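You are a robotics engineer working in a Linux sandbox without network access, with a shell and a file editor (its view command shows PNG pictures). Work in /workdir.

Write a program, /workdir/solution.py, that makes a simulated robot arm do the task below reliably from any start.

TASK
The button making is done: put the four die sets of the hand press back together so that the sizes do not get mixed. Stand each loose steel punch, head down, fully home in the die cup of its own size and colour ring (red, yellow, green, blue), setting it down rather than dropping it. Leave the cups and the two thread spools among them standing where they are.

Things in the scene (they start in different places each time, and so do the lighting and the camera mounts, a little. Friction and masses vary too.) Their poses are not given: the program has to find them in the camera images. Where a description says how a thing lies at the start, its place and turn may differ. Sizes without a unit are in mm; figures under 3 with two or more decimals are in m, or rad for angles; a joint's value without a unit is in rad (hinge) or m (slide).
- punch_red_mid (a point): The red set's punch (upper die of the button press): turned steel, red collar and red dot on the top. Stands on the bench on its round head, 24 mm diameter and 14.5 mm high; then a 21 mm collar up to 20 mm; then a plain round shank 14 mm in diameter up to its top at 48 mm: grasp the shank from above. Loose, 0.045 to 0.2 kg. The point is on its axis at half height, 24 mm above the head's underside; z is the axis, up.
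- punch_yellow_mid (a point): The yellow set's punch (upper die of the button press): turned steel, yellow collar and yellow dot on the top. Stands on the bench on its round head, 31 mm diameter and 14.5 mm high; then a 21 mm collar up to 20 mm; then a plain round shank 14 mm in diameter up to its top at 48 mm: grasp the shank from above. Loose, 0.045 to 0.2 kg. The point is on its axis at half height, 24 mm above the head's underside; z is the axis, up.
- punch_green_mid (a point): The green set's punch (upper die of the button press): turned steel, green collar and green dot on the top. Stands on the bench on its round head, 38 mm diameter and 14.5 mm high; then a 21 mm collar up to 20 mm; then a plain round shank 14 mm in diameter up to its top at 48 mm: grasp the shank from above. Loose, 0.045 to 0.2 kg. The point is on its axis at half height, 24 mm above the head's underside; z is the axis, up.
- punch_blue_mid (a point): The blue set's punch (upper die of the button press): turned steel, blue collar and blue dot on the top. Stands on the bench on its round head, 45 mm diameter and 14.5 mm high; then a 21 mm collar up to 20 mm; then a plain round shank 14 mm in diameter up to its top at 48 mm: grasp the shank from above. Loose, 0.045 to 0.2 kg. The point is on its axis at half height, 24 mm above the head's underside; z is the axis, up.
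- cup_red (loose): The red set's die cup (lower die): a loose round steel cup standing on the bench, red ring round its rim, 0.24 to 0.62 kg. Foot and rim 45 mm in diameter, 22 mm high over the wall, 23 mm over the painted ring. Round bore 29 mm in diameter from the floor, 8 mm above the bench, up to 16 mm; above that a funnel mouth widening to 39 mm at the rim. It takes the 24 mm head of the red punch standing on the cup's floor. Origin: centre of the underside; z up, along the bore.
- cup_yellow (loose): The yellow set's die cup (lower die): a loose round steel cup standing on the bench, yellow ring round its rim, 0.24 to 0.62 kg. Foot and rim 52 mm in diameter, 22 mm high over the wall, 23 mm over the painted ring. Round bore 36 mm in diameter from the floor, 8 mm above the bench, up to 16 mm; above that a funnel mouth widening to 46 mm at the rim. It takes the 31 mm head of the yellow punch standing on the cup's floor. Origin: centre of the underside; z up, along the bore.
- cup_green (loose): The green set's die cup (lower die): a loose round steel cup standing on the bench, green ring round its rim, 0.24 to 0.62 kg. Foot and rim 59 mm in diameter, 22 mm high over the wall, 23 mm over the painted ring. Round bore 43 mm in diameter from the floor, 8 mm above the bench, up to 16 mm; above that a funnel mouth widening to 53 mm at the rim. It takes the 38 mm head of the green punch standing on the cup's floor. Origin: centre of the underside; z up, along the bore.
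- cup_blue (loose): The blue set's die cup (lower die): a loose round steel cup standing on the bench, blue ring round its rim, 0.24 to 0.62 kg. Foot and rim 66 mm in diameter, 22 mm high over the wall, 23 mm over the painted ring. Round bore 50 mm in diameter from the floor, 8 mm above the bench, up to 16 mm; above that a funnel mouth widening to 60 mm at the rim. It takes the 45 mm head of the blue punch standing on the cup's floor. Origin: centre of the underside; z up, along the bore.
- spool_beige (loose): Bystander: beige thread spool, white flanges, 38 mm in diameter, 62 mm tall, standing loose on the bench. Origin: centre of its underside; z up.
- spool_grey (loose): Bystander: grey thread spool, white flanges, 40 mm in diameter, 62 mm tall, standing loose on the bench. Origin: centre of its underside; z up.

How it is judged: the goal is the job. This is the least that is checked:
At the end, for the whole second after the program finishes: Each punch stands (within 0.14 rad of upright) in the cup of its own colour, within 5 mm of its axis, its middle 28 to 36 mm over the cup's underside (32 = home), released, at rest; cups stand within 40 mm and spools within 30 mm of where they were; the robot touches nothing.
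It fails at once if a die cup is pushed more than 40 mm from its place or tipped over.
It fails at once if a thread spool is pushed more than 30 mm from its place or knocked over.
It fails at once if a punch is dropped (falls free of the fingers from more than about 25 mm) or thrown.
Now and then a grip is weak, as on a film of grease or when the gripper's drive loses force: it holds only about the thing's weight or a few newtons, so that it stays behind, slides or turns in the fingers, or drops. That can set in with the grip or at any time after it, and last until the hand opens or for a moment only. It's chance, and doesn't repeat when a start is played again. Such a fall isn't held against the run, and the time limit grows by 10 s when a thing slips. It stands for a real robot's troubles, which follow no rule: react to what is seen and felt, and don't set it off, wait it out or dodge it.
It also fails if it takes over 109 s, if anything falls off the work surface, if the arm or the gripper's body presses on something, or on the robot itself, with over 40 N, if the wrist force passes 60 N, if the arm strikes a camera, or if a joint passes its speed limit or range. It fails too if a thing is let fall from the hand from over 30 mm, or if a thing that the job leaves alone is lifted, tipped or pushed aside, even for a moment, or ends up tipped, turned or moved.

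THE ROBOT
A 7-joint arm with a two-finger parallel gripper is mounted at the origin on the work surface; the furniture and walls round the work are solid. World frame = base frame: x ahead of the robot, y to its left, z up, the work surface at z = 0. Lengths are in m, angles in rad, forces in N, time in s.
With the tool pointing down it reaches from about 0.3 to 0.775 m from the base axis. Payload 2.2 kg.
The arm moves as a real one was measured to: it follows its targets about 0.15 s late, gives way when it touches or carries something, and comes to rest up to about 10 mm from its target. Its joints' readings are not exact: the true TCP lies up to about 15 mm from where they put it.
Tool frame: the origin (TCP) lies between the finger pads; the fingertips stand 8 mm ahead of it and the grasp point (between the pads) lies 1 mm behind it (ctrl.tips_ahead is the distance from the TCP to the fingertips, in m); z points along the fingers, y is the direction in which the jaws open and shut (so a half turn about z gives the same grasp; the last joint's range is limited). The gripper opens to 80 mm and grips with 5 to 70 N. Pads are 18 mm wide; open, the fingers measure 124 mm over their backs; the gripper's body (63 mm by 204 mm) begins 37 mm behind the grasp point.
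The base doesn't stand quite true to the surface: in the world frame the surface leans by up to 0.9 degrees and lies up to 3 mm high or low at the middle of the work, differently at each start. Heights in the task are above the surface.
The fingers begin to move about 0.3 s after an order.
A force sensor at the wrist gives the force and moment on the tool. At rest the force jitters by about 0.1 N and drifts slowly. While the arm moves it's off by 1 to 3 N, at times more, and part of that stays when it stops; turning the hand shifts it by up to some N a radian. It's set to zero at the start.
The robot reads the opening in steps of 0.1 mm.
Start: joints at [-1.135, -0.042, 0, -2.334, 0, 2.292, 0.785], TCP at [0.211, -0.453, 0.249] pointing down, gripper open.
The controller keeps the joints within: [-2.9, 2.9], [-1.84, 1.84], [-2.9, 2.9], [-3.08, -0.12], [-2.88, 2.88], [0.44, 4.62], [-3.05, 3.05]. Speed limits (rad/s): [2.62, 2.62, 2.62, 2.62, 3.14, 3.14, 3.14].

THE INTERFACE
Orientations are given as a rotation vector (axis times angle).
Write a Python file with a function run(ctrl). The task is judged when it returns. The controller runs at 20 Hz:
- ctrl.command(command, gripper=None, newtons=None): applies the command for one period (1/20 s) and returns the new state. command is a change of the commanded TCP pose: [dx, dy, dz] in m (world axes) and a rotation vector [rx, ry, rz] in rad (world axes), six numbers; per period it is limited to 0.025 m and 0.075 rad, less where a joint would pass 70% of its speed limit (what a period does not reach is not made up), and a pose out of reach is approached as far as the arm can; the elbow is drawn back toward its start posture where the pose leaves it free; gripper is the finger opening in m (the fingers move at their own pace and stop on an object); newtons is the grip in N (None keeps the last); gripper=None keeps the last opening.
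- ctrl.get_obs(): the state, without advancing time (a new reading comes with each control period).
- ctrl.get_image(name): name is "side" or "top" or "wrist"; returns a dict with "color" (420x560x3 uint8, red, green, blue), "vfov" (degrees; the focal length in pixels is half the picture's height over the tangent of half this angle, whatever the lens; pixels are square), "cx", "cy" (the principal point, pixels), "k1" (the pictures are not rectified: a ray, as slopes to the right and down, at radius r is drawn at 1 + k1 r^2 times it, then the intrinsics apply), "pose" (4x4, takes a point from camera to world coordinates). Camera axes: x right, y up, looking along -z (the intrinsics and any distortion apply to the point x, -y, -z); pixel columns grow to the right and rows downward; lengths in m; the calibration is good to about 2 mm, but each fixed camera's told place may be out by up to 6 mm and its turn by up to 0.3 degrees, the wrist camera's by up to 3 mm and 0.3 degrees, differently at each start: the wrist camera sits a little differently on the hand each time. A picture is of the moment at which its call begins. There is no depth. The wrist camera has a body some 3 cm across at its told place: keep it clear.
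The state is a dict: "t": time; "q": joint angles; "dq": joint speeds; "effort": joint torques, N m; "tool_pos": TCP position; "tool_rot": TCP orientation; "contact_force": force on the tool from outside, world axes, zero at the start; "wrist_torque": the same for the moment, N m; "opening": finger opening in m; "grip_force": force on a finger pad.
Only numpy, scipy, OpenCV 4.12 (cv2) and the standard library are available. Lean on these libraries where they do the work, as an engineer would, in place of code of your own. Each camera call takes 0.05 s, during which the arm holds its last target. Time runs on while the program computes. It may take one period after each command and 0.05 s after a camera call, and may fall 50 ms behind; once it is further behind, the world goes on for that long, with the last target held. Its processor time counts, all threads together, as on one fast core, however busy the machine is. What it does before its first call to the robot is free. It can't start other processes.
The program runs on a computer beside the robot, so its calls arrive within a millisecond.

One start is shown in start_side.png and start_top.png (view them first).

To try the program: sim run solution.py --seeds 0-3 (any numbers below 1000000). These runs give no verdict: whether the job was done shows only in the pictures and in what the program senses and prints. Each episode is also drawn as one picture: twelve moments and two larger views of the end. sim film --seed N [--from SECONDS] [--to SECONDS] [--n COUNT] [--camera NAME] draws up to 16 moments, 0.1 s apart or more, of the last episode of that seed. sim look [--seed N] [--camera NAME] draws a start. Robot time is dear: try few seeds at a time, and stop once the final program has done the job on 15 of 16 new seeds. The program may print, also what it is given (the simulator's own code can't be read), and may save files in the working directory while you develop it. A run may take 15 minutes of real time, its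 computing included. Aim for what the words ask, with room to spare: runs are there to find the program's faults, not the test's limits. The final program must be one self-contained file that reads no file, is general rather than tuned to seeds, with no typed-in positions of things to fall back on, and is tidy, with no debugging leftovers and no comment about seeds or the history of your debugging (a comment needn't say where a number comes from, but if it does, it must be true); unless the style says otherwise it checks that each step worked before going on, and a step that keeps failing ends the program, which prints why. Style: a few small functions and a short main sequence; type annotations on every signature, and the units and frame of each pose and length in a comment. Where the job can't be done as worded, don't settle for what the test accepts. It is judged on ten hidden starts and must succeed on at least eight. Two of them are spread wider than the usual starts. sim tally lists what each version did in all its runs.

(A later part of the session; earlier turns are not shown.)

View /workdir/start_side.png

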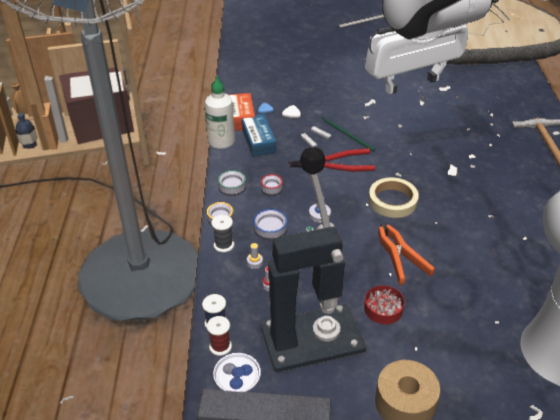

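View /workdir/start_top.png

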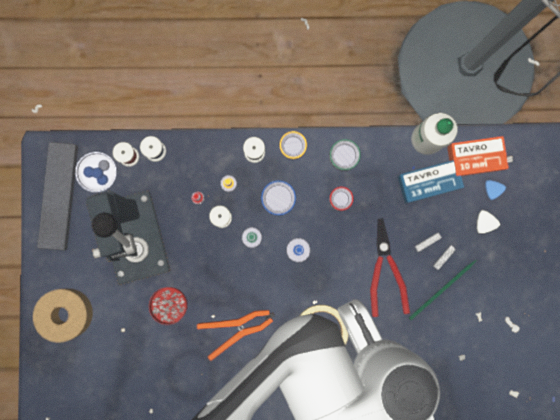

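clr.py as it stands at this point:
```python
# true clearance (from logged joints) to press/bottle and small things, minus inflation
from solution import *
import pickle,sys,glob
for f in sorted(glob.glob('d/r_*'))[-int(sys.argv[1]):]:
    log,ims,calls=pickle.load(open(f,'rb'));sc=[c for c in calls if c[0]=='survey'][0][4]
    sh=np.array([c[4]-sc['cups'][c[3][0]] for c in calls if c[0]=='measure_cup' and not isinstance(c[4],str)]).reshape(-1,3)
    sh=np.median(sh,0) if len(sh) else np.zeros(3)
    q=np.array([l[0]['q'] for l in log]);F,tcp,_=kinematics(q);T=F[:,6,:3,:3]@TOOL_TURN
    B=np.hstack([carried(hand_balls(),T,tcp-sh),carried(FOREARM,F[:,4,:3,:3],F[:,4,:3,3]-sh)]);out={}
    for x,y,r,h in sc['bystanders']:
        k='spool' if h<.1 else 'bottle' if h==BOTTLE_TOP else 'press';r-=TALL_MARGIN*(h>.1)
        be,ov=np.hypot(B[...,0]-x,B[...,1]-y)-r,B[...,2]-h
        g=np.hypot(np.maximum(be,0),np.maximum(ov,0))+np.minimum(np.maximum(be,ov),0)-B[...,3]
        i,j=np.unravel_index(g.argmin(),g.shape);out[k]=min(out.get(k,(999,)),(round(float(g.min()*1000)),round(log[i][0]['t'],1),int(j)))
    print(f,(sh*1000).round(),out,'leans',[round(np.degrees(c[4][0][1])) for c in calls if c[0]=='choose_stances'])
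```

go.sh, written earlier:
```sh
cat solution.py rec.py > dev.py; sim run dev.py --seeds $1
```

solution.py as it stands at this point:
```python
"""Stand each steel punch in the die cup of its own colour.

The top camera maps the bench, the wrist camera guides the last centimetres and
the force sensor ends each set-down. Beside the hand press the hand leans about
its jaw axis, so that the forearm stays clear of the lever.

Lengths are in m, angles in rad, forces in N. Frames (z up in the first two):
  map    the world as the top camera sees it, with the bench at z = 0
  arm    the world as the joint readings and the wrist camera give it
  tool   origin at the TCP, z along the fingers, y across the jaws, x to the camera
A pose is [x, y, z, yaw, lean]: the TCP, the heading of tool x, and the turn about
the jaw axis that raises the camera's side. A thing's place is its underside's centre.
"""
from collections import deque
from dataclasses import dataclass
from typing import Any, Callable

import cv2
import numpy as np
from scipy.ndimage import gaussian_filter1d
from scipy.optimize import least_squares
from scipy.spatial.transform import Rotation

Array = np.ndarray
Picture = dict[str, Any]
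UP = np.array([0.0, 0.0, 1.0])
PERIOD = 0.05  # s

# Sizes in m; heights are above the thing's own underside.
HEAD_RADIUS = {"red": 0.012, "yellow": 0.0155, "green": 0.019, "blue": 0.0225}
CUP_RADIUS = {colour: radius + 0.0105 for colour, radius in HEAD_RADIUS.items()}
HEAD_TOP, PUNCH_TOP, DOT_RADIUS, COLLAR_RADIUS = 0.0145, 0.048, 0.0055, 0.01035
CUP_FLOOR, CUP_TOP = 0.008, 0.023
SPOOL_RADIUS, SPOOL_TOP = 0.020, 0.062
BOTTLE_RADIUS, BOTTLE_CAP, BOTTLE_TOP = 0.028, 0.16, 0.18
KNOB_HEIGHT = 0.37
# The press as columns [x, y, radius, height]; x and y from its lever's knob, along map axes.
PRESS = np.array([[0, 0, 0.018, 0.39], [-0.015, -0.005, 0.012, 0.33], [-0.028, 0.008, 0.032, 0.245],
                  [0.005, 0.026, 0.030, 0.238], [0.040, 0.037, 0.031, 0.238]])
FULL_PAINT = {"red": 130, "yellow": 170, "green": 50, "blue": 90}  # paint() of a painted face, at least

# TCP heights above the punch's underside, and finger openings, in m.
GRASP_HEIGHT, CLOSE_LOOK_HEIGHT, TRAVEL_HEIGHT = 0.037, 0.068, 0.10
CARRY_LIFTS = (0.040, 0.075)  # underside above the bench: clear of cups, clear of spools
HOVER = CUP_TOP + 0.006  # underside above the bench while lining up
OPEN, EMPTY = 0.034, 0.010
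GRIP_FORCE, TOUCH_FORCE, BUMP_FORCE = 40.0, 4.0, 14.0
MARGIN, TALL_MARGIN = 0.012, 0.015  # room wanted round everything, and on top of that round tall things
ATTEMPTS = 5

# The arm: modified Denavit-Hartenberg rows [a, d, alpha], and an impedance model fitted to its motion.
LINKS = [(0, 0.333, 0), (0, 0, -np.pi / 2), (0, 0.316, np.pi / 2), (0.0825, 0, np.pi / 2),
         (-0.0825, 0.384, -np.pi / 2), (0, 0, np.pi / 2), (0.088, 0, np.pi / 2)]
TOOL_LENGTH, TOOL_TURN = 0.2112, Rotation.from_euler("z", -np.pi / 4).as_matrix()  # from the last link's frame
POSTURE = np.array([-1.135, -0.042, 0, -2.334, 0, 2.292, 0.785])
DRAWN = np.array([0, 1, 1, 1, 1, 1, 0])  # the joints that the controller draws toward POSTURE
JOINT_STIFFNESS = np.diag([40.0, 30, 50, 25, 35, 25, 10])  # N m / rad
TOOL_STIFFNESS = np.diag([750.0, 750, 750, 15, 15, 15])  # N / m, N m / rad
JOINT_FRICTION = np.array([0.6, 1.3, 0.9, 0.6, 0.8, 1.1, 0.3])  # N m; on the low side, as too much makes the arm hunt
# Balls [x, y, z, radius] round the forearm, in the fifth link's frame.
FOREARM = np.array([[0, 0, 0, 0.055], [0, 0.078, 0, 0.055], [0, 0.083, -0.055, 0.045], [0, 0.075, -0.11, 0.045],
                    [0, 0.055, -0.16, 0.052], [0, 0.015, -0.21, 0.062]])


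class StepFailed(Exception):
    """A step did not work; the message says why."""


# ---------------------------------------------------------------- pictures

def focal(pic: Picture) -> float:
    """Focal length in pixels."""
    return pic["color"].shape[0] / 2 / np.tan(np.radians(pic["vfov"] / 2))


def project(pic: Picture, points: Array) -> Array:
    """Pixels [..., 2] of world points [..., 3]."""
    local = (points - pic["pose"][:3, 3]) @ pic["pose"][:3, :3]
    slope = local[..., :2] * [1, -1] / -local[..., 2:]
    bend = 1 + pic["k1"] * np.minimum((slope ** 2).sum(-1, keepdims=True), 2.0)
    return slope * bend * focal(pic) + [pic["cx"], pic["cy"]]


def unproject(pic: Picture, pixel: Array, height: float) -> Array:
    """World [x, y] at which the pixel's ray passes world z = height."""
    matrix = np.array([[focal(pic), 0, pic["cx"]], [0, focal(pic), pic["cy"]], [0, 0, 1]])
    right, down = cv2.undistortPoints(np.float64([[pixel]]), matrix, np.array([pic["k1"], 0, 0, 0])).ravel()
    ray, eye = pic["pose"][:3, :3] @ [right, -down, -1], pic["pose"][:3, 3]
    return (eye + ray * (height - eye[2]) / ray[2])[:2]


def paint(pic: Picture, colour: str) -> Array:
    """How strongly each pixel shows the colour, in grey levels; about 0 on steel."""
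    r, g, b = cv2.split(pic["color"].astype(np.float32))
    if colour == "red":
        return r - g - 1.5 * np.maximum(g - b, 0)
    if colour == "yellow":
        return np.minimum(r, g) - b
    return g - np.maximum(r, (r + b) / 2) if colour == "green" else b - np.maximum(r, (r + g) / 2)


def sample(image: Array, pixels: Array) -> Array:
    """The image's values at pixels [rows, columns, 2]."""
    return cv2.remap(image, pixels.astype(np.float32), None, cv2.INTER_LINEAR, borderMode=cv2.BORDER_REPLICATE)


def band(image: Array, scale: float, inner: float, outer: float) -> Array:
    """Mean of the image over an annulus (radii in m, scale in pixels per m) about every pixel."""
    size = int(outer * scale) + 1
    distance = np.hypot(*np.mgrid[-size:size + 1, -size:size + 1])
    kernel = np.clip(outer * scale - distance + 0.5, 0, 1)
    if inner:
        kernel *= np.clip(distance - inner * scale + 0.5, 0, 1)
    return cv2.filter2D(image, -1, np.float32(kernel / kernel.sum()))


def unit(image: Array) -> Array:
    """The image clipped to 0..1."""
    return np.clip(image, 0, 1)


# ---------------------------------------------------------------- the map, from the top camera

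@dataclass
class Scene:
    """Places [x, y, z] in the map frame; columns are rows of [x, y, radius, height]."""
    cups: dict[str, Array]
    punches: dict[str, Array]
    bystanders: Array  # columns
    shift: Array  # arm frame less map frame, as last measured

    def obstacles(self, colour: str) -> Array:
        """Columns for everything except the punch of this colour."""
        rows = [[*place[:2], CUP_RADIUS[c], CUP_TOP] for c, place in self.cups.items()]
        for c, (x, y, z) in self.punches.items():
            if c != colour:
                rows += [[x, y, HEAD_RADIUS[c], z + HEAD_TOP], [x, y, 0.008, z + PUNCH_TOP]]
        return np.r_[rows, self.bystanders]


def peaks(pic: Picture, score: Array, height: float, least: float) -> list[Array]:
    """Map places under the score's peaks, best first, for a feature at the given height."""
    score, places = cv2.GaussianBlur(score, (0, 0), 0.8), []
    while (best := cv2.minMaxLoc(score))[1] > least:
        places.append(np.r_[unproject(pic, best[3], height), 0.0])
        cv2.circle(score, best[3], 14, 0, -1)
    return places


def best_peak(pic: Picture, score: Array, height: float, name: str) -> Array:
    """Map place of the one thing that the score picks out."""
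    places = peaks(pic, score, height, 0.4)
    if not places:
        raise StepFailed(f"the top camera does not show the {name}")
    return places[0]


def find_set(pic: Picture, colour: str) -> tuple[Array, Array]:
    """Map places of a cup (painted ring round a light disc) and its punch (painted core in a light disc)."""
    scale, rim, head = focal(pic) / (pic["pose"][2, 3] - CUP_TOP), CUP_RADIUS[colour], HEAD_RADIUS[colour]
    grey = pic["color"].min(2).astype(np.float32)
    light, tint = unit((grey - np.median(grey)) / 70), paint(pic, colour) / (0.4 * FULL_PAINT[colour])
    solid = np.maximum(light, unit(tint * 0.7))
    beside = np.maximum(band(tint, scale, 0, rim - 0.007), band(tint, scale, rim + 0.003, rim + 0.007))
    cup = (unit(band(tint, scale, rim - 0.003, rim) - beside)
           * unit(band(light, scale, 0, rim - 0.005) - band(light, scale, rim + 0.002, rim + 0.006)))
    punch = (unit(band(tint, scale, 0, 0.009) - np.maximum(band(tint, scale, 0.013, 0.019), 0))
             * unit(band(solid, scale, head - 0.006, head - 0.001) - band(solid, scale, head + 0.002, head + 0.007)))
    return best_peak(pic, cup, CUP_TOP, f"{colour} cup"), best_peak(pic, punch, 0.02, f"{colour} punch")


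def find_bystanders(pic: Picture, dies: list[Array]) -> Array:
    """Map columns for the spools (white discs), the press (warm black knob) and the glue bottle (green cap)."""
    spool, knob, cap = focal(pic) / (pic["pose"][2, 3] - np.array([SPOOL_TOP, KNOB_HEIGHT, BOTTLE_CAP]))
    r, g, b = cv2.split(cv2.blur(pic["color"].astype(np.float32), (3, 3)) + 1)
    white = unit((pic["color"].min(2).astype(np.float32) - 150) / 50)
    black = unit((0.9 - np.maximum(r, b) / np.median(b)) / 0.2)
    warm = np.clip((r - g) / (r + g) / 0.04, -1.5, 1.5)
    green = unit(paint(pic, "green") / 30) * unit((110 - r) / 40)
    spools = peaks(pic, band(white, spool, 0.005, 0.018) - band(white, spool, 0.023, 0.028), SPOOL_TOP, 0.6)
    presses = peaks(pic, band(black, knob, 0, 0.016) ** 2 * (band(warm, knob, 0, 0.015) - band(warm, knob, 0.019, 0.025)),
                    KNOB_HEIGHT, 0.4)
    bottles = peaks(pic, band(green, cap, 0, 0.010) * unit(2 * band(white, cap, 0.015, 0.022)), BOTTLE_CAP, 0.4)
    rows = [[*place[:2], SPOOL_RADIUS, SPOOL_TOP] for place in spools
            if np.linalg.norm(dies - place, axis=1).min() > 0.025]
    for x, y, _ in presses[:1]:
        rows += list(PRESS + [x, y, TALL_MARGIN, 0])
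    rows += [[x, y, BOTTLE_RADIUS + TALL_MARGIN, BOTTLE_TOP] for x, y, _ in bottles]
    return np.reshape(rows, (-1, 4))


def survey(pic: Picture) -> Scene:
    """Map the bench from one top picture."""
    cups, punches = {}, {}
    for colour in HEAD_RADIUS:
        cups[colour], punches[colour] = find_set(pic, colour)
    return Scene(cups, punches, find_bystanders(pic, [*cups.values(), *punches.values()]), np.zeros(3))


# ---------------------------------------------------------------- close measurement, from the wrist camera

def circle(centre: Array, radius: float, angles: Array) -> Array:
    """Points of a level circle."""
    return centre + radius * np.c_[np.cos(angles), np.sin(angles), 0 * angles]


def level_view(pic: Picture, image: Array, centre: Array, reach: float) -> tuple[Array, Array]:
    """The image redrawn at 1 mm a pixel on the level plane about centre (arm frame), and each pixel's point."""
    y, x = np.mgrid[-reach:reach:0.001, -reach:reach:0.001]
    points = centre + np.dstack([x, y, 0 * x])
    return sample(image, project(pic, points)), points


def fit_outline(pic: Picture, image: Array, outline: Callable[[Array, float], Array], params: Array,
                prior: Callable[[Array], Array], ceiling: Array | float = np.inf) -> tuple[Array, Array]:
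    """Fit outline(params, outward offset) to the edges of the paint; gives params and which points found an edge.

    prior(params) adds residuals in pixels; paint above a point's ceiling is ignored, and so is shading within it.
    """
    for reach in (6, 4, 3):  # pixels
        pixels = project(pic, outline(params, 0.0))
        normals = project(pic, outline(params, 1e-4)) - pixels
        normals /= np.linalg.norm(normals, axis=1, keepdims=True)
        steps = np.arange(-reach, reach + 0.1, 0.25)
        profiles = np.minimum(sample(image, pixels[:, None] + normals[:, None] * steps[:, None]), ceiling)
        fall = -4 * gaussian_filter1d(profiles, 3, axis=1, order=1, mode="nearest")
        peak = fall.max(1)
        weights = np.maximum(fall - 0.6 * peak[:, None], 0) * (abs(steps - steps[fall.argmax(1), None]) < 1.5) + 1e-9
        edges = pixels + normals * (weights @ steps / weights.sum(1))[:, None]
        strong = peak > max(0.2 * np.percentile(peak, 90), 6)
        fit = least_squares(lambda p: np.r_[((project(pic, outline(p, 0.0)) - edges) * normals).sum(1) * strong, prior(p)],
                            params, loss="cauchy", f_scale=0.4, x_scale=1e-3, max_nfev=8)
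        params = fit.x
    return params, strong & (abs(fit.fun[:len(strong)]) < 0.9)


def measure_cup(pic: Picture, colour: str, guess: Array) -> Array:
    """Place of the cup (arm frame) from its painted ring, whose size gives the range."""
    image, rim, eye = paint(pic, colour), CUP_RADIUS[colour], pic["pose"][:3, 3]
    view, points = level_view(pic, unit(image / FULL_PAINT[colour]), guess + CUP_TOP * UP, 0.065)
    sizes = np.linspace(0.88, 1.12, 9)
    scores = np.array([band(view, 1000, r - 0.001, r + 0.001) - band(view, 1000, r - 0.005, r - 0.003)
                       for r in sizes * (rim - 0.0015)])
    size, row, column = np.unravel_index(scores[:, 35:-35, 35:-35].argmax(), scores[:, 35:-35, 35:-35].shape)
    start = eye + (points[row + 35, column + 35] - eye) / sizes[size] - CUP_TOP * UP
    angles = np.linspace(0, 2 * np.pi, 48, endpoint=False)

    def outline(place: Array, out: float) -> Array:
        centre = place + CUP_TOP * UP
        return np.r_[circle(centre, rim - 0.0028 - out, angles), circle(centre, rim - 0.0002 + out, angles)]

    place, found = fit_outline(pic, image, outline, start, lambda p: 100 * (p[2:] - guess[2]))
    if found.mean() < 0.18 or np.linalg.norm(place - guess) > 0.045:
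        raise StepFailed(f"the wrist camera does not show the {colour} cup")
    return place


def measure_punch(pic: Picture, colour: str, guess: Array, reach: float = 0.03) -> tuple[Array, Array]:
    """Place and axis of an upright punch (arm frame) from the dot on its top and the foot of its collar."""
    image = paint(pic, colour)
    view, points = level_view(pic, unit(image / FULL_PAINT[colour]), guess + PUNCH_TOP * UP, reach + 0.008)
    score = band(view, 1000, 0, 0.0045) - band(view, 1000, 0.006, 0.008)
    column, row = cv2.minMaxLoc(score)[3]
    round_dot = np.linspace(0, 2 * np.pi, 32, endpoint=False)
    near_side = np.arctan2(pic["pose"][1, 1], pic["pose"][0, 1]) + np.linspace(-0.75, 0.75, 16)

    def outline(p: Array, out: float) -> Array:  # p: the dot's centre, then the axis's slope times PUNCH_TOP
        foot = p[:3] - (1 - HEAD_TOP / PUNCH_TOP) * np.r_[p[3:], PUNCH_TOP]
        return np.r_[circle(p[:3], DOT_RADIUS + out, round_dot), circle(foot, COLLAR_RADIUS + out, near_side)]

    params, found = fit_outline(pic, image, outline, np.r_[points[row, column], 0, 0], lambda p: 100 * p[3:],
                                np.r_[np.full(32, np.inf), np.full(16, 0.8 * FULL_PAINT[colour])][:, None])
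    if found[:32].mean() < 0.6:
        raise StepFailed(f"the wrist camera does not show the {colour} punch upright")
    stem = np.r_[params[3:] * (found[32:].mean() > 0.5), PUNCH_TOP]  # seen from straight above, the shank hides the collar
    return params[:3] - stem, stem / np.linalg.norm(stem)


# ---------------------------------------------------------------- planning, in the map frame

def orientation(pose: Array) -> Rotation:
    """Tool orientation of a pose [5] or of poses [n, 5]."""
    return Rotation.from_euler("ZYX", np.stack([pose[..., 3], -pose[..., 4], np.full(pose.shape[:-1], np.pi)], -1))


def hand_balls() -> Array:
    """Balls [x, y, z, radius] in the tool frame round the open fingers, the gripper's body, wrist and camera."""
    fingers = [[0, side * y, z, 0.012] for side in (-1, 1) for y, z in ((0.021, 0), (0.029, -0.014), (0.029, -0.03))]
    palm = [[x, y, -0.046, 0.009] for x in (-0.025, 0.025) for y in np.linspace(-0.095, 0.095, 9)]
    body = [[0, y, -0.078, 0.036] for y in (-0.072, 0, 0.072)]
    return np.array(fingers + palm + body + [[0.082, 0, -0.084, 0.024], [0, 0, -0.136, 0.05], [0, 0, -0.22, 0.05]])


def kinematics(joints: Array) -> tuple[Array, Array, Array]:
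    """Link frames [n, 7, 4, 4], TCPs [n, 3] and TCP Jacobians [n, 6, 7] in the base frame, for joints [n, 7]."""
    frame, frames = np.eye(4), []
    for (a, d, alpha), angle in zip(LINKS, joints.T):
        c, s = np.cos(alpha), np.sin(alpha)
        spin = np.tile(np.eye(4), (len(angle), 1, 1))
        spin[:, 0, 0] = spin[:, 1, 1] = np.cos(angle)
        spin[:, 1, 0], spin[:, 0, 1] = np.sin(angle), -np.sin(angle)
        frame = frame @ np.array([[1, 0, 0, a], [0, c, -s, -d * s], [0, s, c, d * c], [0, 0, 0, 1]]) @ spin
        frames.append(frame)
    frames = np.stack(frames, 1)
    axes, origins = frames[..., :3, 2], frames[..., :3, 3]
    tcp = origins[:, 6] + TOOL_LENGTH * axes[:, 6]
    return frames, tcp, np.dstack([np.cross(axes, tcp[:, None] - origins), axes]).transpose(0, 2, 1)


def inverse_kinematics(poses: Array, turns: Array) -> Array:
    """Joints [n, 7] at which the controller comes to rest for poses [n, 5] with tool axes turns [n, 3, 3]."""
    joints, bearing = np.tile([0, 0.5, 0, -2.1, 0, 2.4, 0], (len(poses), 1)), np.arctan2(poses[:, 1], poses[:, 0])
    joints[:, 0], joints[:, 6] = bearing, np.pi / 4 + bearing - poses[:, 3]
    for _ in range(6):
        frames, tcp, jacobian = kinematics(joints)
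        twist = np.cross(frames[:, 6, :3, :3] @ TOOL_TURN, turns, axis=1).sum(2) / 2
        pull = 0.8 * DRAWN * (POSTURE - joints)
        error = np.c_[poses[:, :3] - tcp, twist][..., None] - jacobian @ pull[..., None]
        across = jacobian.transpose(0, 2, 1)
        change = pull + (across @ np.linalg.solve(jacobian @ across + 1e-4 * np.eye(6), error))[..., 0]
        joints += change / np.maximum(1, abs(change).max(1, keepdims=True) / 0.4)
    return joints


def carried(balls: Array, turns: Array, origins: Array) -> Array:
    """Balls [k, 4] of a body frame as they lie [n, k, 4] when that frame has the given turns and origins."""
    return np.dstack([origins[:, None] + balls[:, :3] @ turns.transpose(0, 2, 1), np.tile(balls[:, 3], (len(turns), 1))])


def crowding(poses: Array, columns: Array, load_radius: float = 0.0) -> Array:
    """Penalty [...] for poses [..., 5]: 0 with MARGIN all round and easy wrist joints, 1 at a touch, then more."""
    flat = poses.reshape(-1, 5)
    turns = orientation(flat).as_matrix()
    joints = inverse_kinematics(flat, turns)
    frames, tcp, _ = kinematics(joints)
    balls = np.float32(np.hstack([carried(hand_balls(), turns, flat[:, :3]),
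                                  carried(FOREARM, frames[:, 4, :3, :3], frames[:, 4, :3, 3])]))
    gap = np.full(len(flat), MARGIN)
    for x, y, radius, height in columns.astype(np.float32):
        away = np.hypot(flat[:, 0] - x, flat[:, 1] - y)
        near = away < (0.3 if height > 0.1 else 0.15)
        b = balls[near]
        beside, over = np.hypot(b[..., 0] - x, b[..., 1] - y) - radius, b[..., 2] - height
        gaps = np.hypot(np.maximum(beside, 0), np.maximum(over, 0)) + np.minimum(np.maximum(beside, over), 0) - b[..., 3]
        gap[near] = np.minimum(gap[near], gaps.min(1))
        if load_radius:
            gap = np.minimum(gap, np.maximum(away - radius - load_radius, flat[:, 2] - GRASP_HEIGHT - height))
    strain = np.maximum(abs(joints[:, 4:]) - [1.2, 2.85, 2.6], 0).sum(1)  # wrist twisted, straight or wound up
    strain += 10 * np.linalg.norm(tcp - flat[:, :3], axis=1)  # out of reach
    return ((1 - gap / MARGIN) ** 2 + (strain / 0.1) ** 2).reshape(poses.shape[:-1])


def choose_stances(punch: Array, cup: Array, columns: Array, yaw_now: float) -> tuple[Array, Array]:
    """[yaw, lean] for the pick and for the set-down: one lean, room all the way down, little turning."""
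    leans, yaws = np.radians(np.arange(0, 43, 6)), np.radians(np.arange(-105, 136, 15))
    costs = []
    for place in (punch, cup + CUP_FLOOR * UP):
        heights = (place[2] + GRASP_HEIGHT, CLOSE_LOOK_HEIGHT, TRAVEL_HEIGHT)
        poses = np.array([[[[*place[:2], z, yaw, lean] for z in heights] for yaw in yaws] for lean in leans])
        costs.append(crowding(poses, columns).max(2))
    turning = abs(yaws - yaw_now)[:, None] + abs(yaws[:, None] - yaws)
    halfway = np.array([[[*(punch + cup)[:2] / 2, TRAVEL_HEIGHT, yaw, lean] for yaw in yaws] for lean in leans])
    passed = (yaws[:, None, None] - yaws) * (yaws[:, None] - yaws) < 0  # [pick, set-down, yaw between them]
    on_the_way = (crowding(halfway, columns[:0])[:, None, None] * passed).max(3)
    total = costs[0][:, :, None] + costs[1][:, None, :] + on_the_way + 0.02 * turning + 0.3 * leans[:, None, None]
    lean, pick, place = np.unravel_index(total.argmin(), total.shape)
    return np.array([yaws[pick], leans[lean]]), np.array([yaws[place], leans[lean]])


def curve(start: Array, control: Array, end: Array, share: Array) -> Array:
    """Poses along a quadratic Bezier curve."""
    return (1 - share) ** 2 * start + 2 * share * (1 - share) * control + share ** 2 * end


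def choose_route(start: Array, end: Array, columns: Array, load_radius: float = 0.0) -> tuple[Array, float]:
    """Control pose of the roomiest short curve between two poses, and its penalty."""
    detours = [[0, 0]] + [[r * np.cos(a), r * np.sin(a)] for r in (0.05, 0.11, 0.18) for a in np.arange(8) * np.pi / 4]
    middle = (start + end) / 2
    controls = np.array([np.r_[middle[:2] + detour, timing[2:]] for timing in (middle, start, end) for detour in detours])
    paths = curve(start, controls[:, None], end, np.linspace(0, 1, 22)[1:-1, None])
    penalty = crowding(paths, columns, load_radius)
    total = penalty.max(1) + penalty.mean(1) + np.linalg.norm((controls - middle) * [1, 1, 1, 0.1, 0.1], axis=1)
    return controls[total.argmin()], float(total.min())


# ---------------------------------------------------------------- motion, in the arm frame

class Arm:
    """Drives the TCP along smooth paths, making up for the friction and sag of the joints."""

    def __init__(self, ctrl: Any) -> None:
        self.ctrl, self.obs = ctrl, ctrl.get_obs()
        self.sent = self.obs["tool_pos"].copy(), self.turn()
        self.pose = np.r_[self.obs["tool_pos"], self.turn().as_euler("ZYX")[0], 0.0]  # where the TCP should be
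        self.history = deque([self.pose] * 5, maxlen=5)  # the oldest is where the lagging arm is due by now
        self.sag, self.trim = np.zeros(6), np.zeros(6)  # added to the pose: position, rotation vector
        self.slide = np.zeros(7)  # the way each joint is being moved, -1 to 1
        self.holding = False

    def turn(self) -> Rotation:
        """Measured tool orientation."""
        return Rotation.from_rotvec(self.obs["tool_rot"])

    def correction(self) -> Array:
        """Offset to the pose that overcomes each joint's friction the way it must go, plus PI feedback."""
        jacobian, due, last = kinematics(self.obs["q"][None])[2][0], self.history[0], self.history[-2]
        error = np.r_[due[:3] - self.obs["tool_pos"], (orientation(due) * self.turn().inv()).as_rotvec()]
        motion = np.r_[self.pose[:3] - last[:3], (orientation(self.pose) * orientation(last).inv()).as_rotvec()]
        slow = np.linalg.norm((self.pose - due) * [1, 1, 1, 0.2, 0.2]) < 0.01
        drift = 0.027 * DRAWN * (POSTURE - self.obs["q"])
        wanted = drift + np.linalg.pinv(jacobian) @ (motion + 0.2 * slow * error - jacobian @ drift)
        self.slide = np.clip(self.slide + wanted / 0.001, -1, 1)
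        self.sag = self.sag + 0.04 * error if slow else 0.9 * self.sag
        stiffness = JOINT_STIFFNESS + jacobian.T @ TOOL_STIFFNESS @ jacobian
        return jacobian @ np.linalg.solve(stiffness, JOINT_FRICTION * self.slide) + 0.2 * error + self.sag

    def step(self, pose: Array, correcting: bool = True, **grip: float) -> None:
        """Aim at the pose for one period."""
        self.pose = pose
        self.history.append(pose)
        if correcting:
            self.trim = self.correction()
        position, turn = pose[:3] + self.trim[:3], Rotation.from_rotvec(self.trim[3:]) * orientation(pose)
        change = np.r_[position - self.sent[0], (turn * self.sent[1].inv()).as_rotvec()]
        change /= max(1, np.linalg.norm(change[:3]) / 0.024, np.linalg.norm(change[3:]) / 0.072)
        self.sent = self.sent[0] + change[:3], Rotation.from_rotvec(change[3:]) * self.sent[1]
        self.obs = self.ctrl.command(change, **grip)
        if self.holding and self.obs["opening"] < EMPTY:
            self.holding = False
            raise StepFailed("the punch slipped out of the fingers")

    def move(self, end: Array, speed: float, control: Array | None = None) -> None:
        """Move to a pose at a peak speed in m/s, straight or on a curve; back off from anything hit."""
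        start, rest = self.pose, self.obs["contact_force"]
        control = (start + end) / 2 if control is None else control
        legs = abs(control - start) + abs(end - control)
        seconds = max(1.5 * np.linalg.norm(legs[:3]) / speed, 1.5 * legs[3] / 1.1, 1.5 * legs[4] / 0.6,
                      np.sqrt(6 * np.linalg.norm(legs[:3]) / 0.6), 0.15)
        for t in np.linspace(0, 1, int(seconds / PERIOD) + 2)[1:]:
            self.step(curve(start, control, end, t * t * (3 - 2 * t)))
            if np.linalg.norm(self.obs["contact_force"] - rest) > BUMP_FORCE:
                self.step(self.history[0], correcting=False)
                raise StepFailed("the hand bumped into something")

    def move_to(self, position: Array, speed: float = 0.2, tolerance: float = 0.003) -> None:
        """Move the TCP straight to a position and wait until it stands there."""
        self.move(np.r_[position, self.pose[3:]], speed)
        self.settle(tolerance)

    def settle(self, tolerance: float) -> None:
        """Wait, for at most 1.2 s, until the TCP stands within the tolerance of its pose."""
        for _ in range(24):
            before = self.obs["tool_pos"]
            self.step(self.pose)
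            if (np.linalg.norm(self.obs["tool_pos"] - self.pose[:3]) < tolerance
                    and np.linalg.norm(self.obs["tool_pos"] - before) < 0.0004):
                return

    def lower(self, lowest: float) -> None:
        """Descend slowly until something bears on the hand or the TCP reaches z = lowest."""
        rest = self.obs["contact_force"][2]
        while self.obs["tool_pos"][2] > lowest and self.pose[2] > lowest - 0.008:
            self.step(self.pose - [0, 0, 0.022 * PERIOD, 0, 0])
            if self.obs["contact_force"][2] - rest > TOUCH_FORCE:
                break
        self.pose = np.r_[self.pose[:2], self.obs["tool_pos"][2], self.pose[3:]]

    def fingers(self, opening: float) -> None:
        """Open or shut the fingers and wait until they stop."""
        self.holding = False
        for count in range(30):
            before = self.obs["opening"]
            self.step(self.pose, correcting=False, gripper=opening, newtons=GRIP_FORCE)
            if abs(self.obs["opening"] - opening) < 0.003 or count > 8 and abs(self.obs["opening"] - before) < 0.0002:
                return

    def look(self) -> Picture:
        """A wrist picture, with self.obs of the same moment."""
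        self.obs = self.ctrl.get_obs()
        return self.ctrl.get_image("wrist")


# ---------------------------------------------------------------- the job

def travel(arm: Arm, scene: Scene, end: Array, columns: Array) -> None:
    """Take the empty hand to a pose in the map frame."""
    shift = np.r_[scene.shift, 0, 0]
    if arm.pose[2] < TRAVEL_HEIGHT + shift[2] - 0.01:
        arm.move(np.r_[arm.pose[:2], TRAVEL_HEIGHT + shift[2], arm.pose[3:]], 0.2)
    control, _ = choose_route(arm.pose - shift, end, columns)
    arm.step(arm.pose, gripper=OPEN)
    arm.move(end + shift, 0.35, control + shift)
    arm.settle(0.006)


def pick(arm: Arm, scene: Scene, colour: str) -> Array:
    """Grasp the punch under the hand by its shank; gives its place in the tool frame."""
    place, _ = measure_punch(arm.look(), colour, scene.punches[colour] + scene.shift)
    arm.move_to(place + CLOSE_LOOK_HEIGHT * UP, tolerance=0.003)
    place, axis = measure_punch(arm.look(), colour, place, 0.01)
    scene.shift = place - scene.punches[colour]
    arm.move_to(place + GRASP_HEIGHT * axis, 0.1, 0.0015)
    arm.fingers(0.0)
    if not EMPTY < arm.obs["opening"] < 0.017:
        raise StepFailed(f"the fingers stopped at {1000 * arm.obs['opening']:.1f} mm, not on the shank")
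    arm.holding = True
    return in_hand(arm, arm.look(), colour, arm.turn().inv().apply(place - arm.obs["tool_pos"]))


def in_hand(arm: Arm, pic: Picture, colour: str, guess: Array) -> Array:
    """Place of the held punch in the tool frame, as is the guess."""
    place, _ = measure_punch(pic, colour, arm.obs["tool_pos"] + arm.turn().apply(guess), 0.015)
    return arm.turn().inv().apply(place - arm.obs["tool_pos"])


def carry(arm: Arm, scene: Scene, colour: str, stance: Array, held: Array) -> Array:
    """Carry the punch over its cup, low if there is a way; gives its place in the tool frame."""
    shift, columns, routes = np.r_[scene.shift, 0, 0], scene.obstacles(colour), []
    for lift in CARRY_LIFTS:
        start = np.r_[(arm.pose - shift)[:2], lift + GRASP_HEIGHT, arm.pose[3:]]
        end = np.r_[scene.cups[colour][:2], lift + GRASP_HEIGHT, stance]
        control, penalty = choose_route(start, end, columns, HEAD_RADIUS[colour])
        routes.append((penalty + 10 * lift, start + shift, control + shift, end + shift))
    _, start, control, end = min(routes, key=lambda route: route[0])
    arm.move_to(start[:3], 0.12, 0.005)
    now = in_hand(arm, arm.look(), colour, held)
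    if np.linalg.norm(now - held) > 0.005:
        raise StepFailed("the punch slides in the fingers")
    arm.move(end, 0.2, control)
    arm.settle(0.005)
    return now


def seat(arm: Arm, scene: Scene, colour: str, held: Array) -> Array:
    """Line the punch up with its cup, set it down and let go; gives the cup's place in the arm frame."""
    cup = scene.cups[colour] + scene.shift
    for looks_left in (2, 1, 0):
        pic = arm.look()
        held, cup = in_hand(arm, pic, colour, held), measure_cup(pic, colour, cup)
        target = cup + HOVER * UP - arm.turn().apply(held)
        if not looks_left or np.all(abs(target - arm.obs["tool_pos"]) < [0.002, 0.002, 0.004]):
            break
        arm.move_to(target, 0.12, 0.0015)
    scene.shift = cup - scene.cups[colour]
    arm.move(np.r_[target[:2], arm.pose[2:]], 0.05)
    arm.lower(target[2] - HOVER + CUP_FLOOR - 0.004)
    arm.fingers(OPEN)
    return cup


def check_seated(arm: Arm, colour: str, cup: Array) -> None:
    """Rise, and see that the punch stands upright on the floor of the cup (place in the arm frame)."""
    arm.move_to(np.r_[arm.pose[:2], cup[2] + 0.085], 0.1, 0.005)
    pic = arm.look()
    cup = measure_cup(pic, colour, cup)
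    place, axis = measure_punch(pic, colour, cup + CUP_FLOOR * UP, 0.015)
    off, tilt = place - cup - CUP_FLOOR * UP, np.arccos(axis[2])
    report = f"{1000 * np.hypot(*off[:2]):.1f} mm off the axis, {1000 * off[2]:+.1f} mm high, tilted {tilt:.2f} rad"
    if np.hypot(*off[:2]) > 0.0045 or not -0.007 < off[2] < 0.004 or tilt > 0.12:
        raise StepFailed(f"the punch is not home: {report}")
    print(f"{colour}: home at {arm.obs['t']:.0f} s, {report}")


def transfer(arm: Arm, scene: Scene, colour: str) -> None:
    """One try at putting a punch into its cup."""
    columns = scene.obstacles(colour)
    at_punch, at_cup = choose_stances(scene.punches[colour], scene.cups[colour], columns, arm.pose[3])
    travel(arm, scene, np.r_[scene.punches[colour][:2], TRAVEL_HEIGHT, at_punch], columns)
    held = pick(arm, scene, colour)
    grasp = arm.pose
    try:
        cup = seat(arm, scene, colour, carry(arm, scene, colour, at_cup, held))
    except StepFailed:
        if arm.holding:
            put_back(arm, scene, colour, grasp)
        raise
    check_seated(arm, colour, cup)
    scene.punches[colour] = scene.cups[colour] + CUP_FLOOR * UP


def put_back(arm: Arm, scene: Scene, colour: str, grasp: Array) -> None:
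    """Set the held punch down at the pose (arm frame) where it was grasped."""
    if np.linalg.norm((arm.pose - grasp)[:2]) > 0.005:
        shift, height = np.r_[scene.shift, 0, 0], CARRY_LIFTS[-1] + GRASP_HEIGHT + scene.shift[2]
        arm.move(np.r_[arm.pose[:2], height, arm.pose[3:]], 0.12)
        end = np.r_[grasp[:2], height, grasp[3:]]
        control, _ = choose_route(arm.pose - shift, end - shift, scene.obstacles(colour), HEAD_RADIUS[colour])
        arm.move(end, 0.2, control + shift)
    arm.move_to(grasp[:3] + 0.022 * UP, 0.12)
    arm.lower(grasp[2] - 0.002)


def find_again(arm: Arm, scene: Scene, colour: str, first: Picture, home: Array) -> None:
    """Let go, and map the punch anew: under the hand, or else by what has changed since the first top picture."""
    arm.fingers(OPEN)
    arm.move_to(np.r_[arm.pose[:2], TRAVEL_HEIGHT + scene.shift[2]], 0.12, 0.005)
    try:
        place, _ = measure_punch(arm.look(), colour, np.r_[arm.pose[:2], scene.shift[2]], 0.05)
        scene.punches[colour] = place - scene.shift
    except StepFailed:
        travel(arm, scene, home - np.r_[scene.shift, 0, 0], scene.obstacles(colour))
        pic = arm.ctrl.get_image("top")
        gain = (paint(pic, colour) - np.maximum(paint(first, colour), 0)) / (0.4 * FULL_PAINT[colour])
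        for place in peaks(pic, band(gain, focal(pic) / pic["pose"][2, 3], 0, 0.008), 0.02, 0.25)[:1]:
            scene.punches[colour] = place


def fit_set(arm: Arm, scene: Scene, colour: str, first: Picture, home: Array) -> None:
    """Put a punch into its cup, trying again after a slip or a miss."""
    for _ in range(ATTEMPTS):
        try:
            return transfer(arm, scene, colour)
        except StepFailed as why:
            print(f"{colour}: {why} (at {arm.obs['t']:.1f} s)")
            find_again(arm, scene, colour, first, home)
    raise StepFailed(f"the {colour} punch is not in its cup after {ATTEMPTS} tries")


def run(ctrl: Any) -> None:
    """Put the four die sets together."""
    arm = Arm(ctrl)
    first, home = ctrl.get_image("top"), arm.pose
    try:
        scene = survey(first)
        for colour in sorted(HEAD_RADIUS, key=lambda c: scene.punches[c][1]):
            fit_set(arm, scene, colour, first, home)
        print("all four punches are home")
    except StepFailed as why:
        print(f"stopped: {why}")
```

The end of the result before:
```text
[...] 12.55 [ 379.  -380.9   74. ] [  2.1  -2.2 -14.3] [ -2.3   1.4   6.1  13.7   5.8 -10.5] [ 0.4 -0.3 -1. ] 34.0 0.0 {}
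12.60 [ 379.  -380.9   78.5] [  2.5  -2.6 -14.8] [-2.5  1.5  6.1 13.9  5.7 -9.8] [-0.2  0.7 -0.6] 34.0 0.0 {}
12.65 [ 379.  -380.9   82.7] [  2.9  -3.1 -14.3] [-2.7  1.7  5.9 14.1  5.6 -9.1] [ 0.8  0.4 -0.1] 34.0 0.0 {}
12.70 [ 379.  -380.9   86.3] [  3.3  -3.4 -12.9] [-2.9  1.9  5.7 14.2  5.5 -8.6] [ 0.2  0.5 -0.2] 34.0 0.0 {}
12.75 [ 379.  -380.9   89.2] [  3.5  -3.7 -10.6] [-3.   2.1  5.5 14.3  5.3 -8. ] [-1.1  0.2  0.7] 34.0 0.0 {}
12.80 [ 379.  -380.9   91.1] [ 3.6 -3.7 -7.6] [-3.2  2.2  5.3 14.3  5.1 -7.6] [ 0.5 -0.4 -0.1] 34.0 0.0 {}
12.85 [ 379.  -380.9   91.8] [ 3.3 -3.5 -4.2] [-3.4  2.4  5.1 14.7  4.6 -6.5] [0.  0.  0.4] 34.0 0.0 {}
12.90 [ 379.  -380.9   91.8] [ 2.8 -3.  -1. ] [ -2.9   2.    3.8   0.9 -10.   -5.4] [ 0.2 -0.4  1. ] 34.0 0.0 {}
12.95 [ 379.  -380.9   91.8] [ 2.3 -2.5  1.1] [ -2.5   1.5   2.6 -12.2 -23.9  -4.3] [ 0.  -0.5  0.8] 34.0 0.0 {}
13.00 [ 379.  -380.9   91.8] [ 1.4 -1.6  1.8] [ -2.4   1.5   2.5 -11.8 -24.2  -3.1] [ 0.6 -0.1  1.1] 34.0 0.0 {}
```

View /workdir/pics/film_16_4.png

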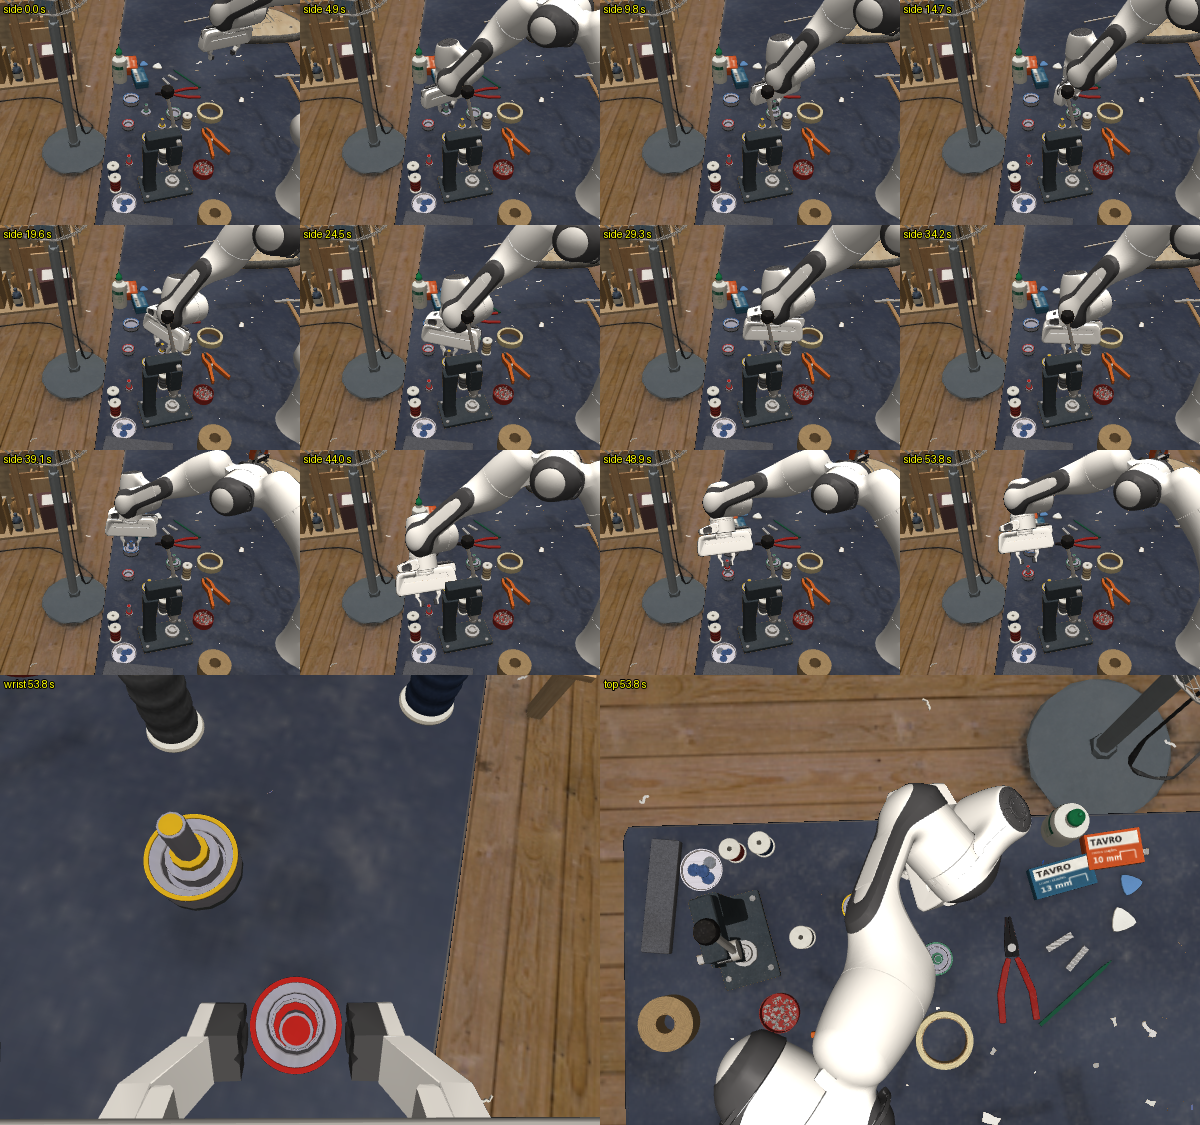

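```bash
cd /workdir; python3 - <<'E'
s=open('solution.py').read()
def sub(a,b):
    global s
    assert a in s,a
    s=s.replace(a,b)
sub("0.2 * slow * error","0.08 * slow * error")
sub('''    if np.linalg.norm(now - held) > 0.005:
        raise StepFailed("the punch slides in the fingers")''','''    if np.linalg.norm(now - held) > 0.003 or arm.obs["grip_force"] < GRIP_FORCE / 2:
        raise StepFailed("the grip on the punch is giving way")''')
open('solution.py','w').write(s)
s=open('clr.py').read()
s+='''    hold=False;ev=[]
    for o,p,t,k in log:
        if k.get('gripper',0)>.02: hold=False
        if o['grip_force']>30: hold=True;weak=False
        if hold and o['grip_force']<25 and not weak: weak=True;ev.append((round(o['t'],2),round(o['grip_force'],1)))
    mv=[]
    for c in HEAD_RADIUS:
        m=[x[4] for x in calls if x[0]=='measure_cup' and x[3][0]==c and not isinstance(x[4],str)]
        if m: mv.append(round(float(np.hypot(*(m[-1]-m[0])[:2])*1000),1))
    print('     weak',ev,'cups moved',mv)
'''
open('clr.py','w').write(s)
E
sh go.sh 100-107 | grep -v drawn; python3 clr.py 8
```

```text
seed 100: ran (64.46 s, 0.86 s of it while the program computed)
  peaks (forces smoothed over 0.04 s; joint_speed as a share of its limit): {'wrist_N': 6.79, 'joint_speed': 0.59}
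  printed:
    yellow: the grip on the punch is giving way (at 10.0 s)
    yellow: home at 25 s, 1.1 mm off the axis, -2.3 mm high, tilted 0.02 rad
    green: home at 38 s, 1.4 mm off the axis, -1.2 mm high, tilted 0.03 rad
    blue: home at 50 s, 1.6 mm off the axis, -0.6 mm high, tilted 0.04 rad
    red: home at 63 s, 1.5 mm off the axis, -0.6 mm high, tilted 0.04 rad
    all four punches are home
    /workdir/d/r_010_2697.pkl
seed 101: ran (56.15 s, 0.75 s of it while the program computed)
  peaks (forces smoothed over 0.04 s; joint_speed as a share of its limit): {'wrist_N': 7.01, 'joint_speed': 0.52}
  printed:
    yellow: home at 13 s, 1.6 mm off the axis, -1.2 mm high, tilted 0.03 rad
    red: home at 28 s, 0.7 mm off the axis, -2.2 mm high, tilted 0.03 rad
    blue: home at 41 s, 1.4 mm off the axis, -2.1 mm high, tilted 0.03 rad
    green: home at 55 s, 3.4 mm off the axis, -1.6 mm high, tilted 0.06 rad
    all four punches are home
    /workdir/d/r_007_2701.pkl
seed 102: ran (54.67 s, 0.72 s of it while the program computed)
  peaks (forces smoothed over 0.04 s; joint_speed as a share of its limit): {'wrist_N': 6.14, 'joint_speed': 0.58}
  printed:
    green: home at 14 s, 0.7 mm off the axis, -1.9 mm high, tilted 0.01 rad
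    yellow: home at 27 s, 1.4 mm off the axis, -1.2 mm high, tilted 0.03 rad
    blue: home at 40 s, 1.2 mm off the axis, -1.4 mm high, tilted 0.02 rad
    red: home at 53 s, 0.7 mm off the axis, -3.1 mm high, tilted 0.01 rad
    all four punches are home
    /workdir/d/r_008_2698.pkl
seed 103: ran (59.78 s, 1.08 s of it while the program computed)
  peaks (forces smoothed over 0.04 s; joint_speed as a share of its limit): {'wrist_N': 6.14, 'joint_speed': 0.28}
  printed:
    red: home at 13 s, 1.6 mm off the axis, -0.4 mm high, tilted 0.03 rad
    green: the grip on the punch is giving way (at 21.1 s)
    green: the grip on the punch is giving way (at 29.9 s)
    green: the grip on the punch is giving way (at 38.7 s)
    green: the grip on the punch is giving way (at 47.6 s)
    green: the grip on the punch is giving way (at 56.5 s)
    stopped: the green punch is not in its cup after 5 tries
    /workdir/d/r_009_2700.pkl
seed 104: ran (59.28 s, 0.73 s of it while the program computed)
  peaks (forces smoothed over 0.04 s; joint_speed as a share of its limit): {'wrist_N': 5.74, 'joint_speed': 0.36}
  printed:
    yellow: home at 12 s, 1.1 mm off the axis, -1.6 mm high, tilted 0.02 rad
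    blue: home at 26 s, 2.1 mm off the axis, -0.9 mm high, tilted 0.05 rad
    red: home at 39 s, 0.5 mm off the axis, -3.2 mm high, tilted 0.01 rad
    green: the punch slipped out of the fingers (at 45.1 s)
    green: home at 58 s, 0.5 mm off the axis, -1.0 mm high, tilted 0.03 rad
    all four punches are home
    /workdir/d/r_013_2737.pkl
seed 105: ran (53.16 s, 0.71 s of it while the program computed)
  peaks (forces smoothed over 0.04 s; joint_speed as a share of its limit): {'wrist_N': 6.22, 'joint_speed': 0.48}
  printed:
    red: home at 14 s, 0.2 mm off the axis, -1.1 mm high, tilted 0.02 rad
    green: home at 27 s, 1.5 mm off the axis, -1.1 mm high, tilted 0.03 rad
    blue: home at 39 s, 1.5 mm off the axis, -1.5 mm high, tilted 0.02 rad
    yellow: home at 52 s, 0.4 mm off the axis, -1.0 mm high, tilted 0.03 rad
    all four punches are home
    /workdir/d/r_011_2740.pkl
seed 106: ran (51.97 s, 0.67 s of it while the program computed)
  peaks (forces smoothed over 0.04 s; joint_speed as a share of its limit): {'wrist_N': 6.59, 'joint_speed': 0.37}
  printed:
    green: home at 12 s, 3.7 mm off the axis, -0.8 mm high, tilted 0.05 rad
    yellow: home at 27 s, 0.4 mm off the axis, -1.5 mm high, tilted 0.02 rad
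    red: home at 39 s, 0.4 mm off the axis, -1.1 mm high, tilted 0.01 rad
    blue: home at 51 s, 0.4 mm off the axis, -0.7 mm high, tilted 0.02 rad
    all four punches are home
    /workdir/d/r_012_2753.pkl
seed 107: ran (59.26 s, 0.76 s of it while the program computed)
  peaks (forces smoothed over 0.04 s; joint_speed as a share of its limit): {'wrist_N': 6.94, 'joint_speed': 0.41}
  printed:
    blue: the punch slipped out of the fingers (at 7.1 s)
    blue: home at 21 s, 0.6 mm off the axis, -1.8 mm high, tilted 0.03 rad
    yellow: home at 33 s, 1.4 mm off the axis, -2.3 mm high, tilted 0.03 rad
    green: home at 46 s, 1.0 mm off the axis, -2.3 mm high, tilted 0.03 rad
    red: home at 58 s, 1.3 mm off the axis, -0.9 mm high, tilted 0.03 rad
    all four punches are home
    /workdir/d/r_014_2761.pkl
8 run
d/r_007_2701.pkl [ 2. -7.  5.] {'spool': (9, 4.3, 7), 'press': (23, 43.2, 33), 'bottle': (47, 54.2, 26)} leans [0, 24, 0, 12]
     weak [] cups moved [0.3, 0.1, 0.1, 1.0]
d/r_008_2698.pkl [ -5. -10.   1.] {'spool': (2, 44.6, 11), 'press': (28, 46.3, 34), 'bottle': (25, 39.4, 26)} leans [36, 6, 18, 30]
     weak [] cups moved [0.2, 0.2, 0.2, 0.2]
d/r_009_2700.pkl [  0. -16.   2.] {'spool': (19, 4.6, 13), 'press': (46, 11.1, 31), 'bottle': (86, 31.1, 27)} leans [0, 0, 0, 0, 0, 0]
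     weak [] cups moved [0.1]
d/r_010_2697.pkl [3. 1. 5.] {'spool': (10, 29.6, 7), 'press': (26, 50.3, 33), 'bottle': (38, 37.2, 14)} leans [36, 36, 0, 18, 6]
     weak [(7.57, 8.8), (30.99, 24.7)] cups moved [0.1, 0.1, 0.1, 0.1]
d/r_011_2740.pkl [ -0. -16.   8.] {'spool': (8, 43.5, 1), 'press': (21, 45.9, 34), 'bottle': (35, 22.8, 14)} leans [30, 0, 0, 24]
     weak [] cups moved [0.2, 0.2, 0.1, 0.2]
d/r_012_2753.pkl [ 2. -4.  6.] {'spool': (8, 18.3, 24), 'press': (27, 39.0, 32), 'bottle': (68, 11.5, 27)} leans [0, 24, 30, 36]
     weak [] cups moved [0.1, 0.2, 0.1, 0.3]
d/r_013_2737.pkl [ 7. -9.  4.] {'spool': (7, 30.3, 26), 'press': (23, 40.9, 31), 'bottle': (27, 25.4, 26)} leans [0, 12, 30, 24, 24]
     weak [(31.82, 5.3), (44.58, 9.8)] cups moved [0.2, 0.2, 0.2, 0.2]
d/r_014_2761.pkl [ 7. -2.  3.] {'spool': (9, 45.2, 11), 'press': (26, 43.7, 33), 'bottle': (46, 28.3, 14)} leans [18, 18, 0, 30, 0]
     weak [(6.62, 9.5)] cups moved [0.0, 0.0, 0.2, 0.3]
```

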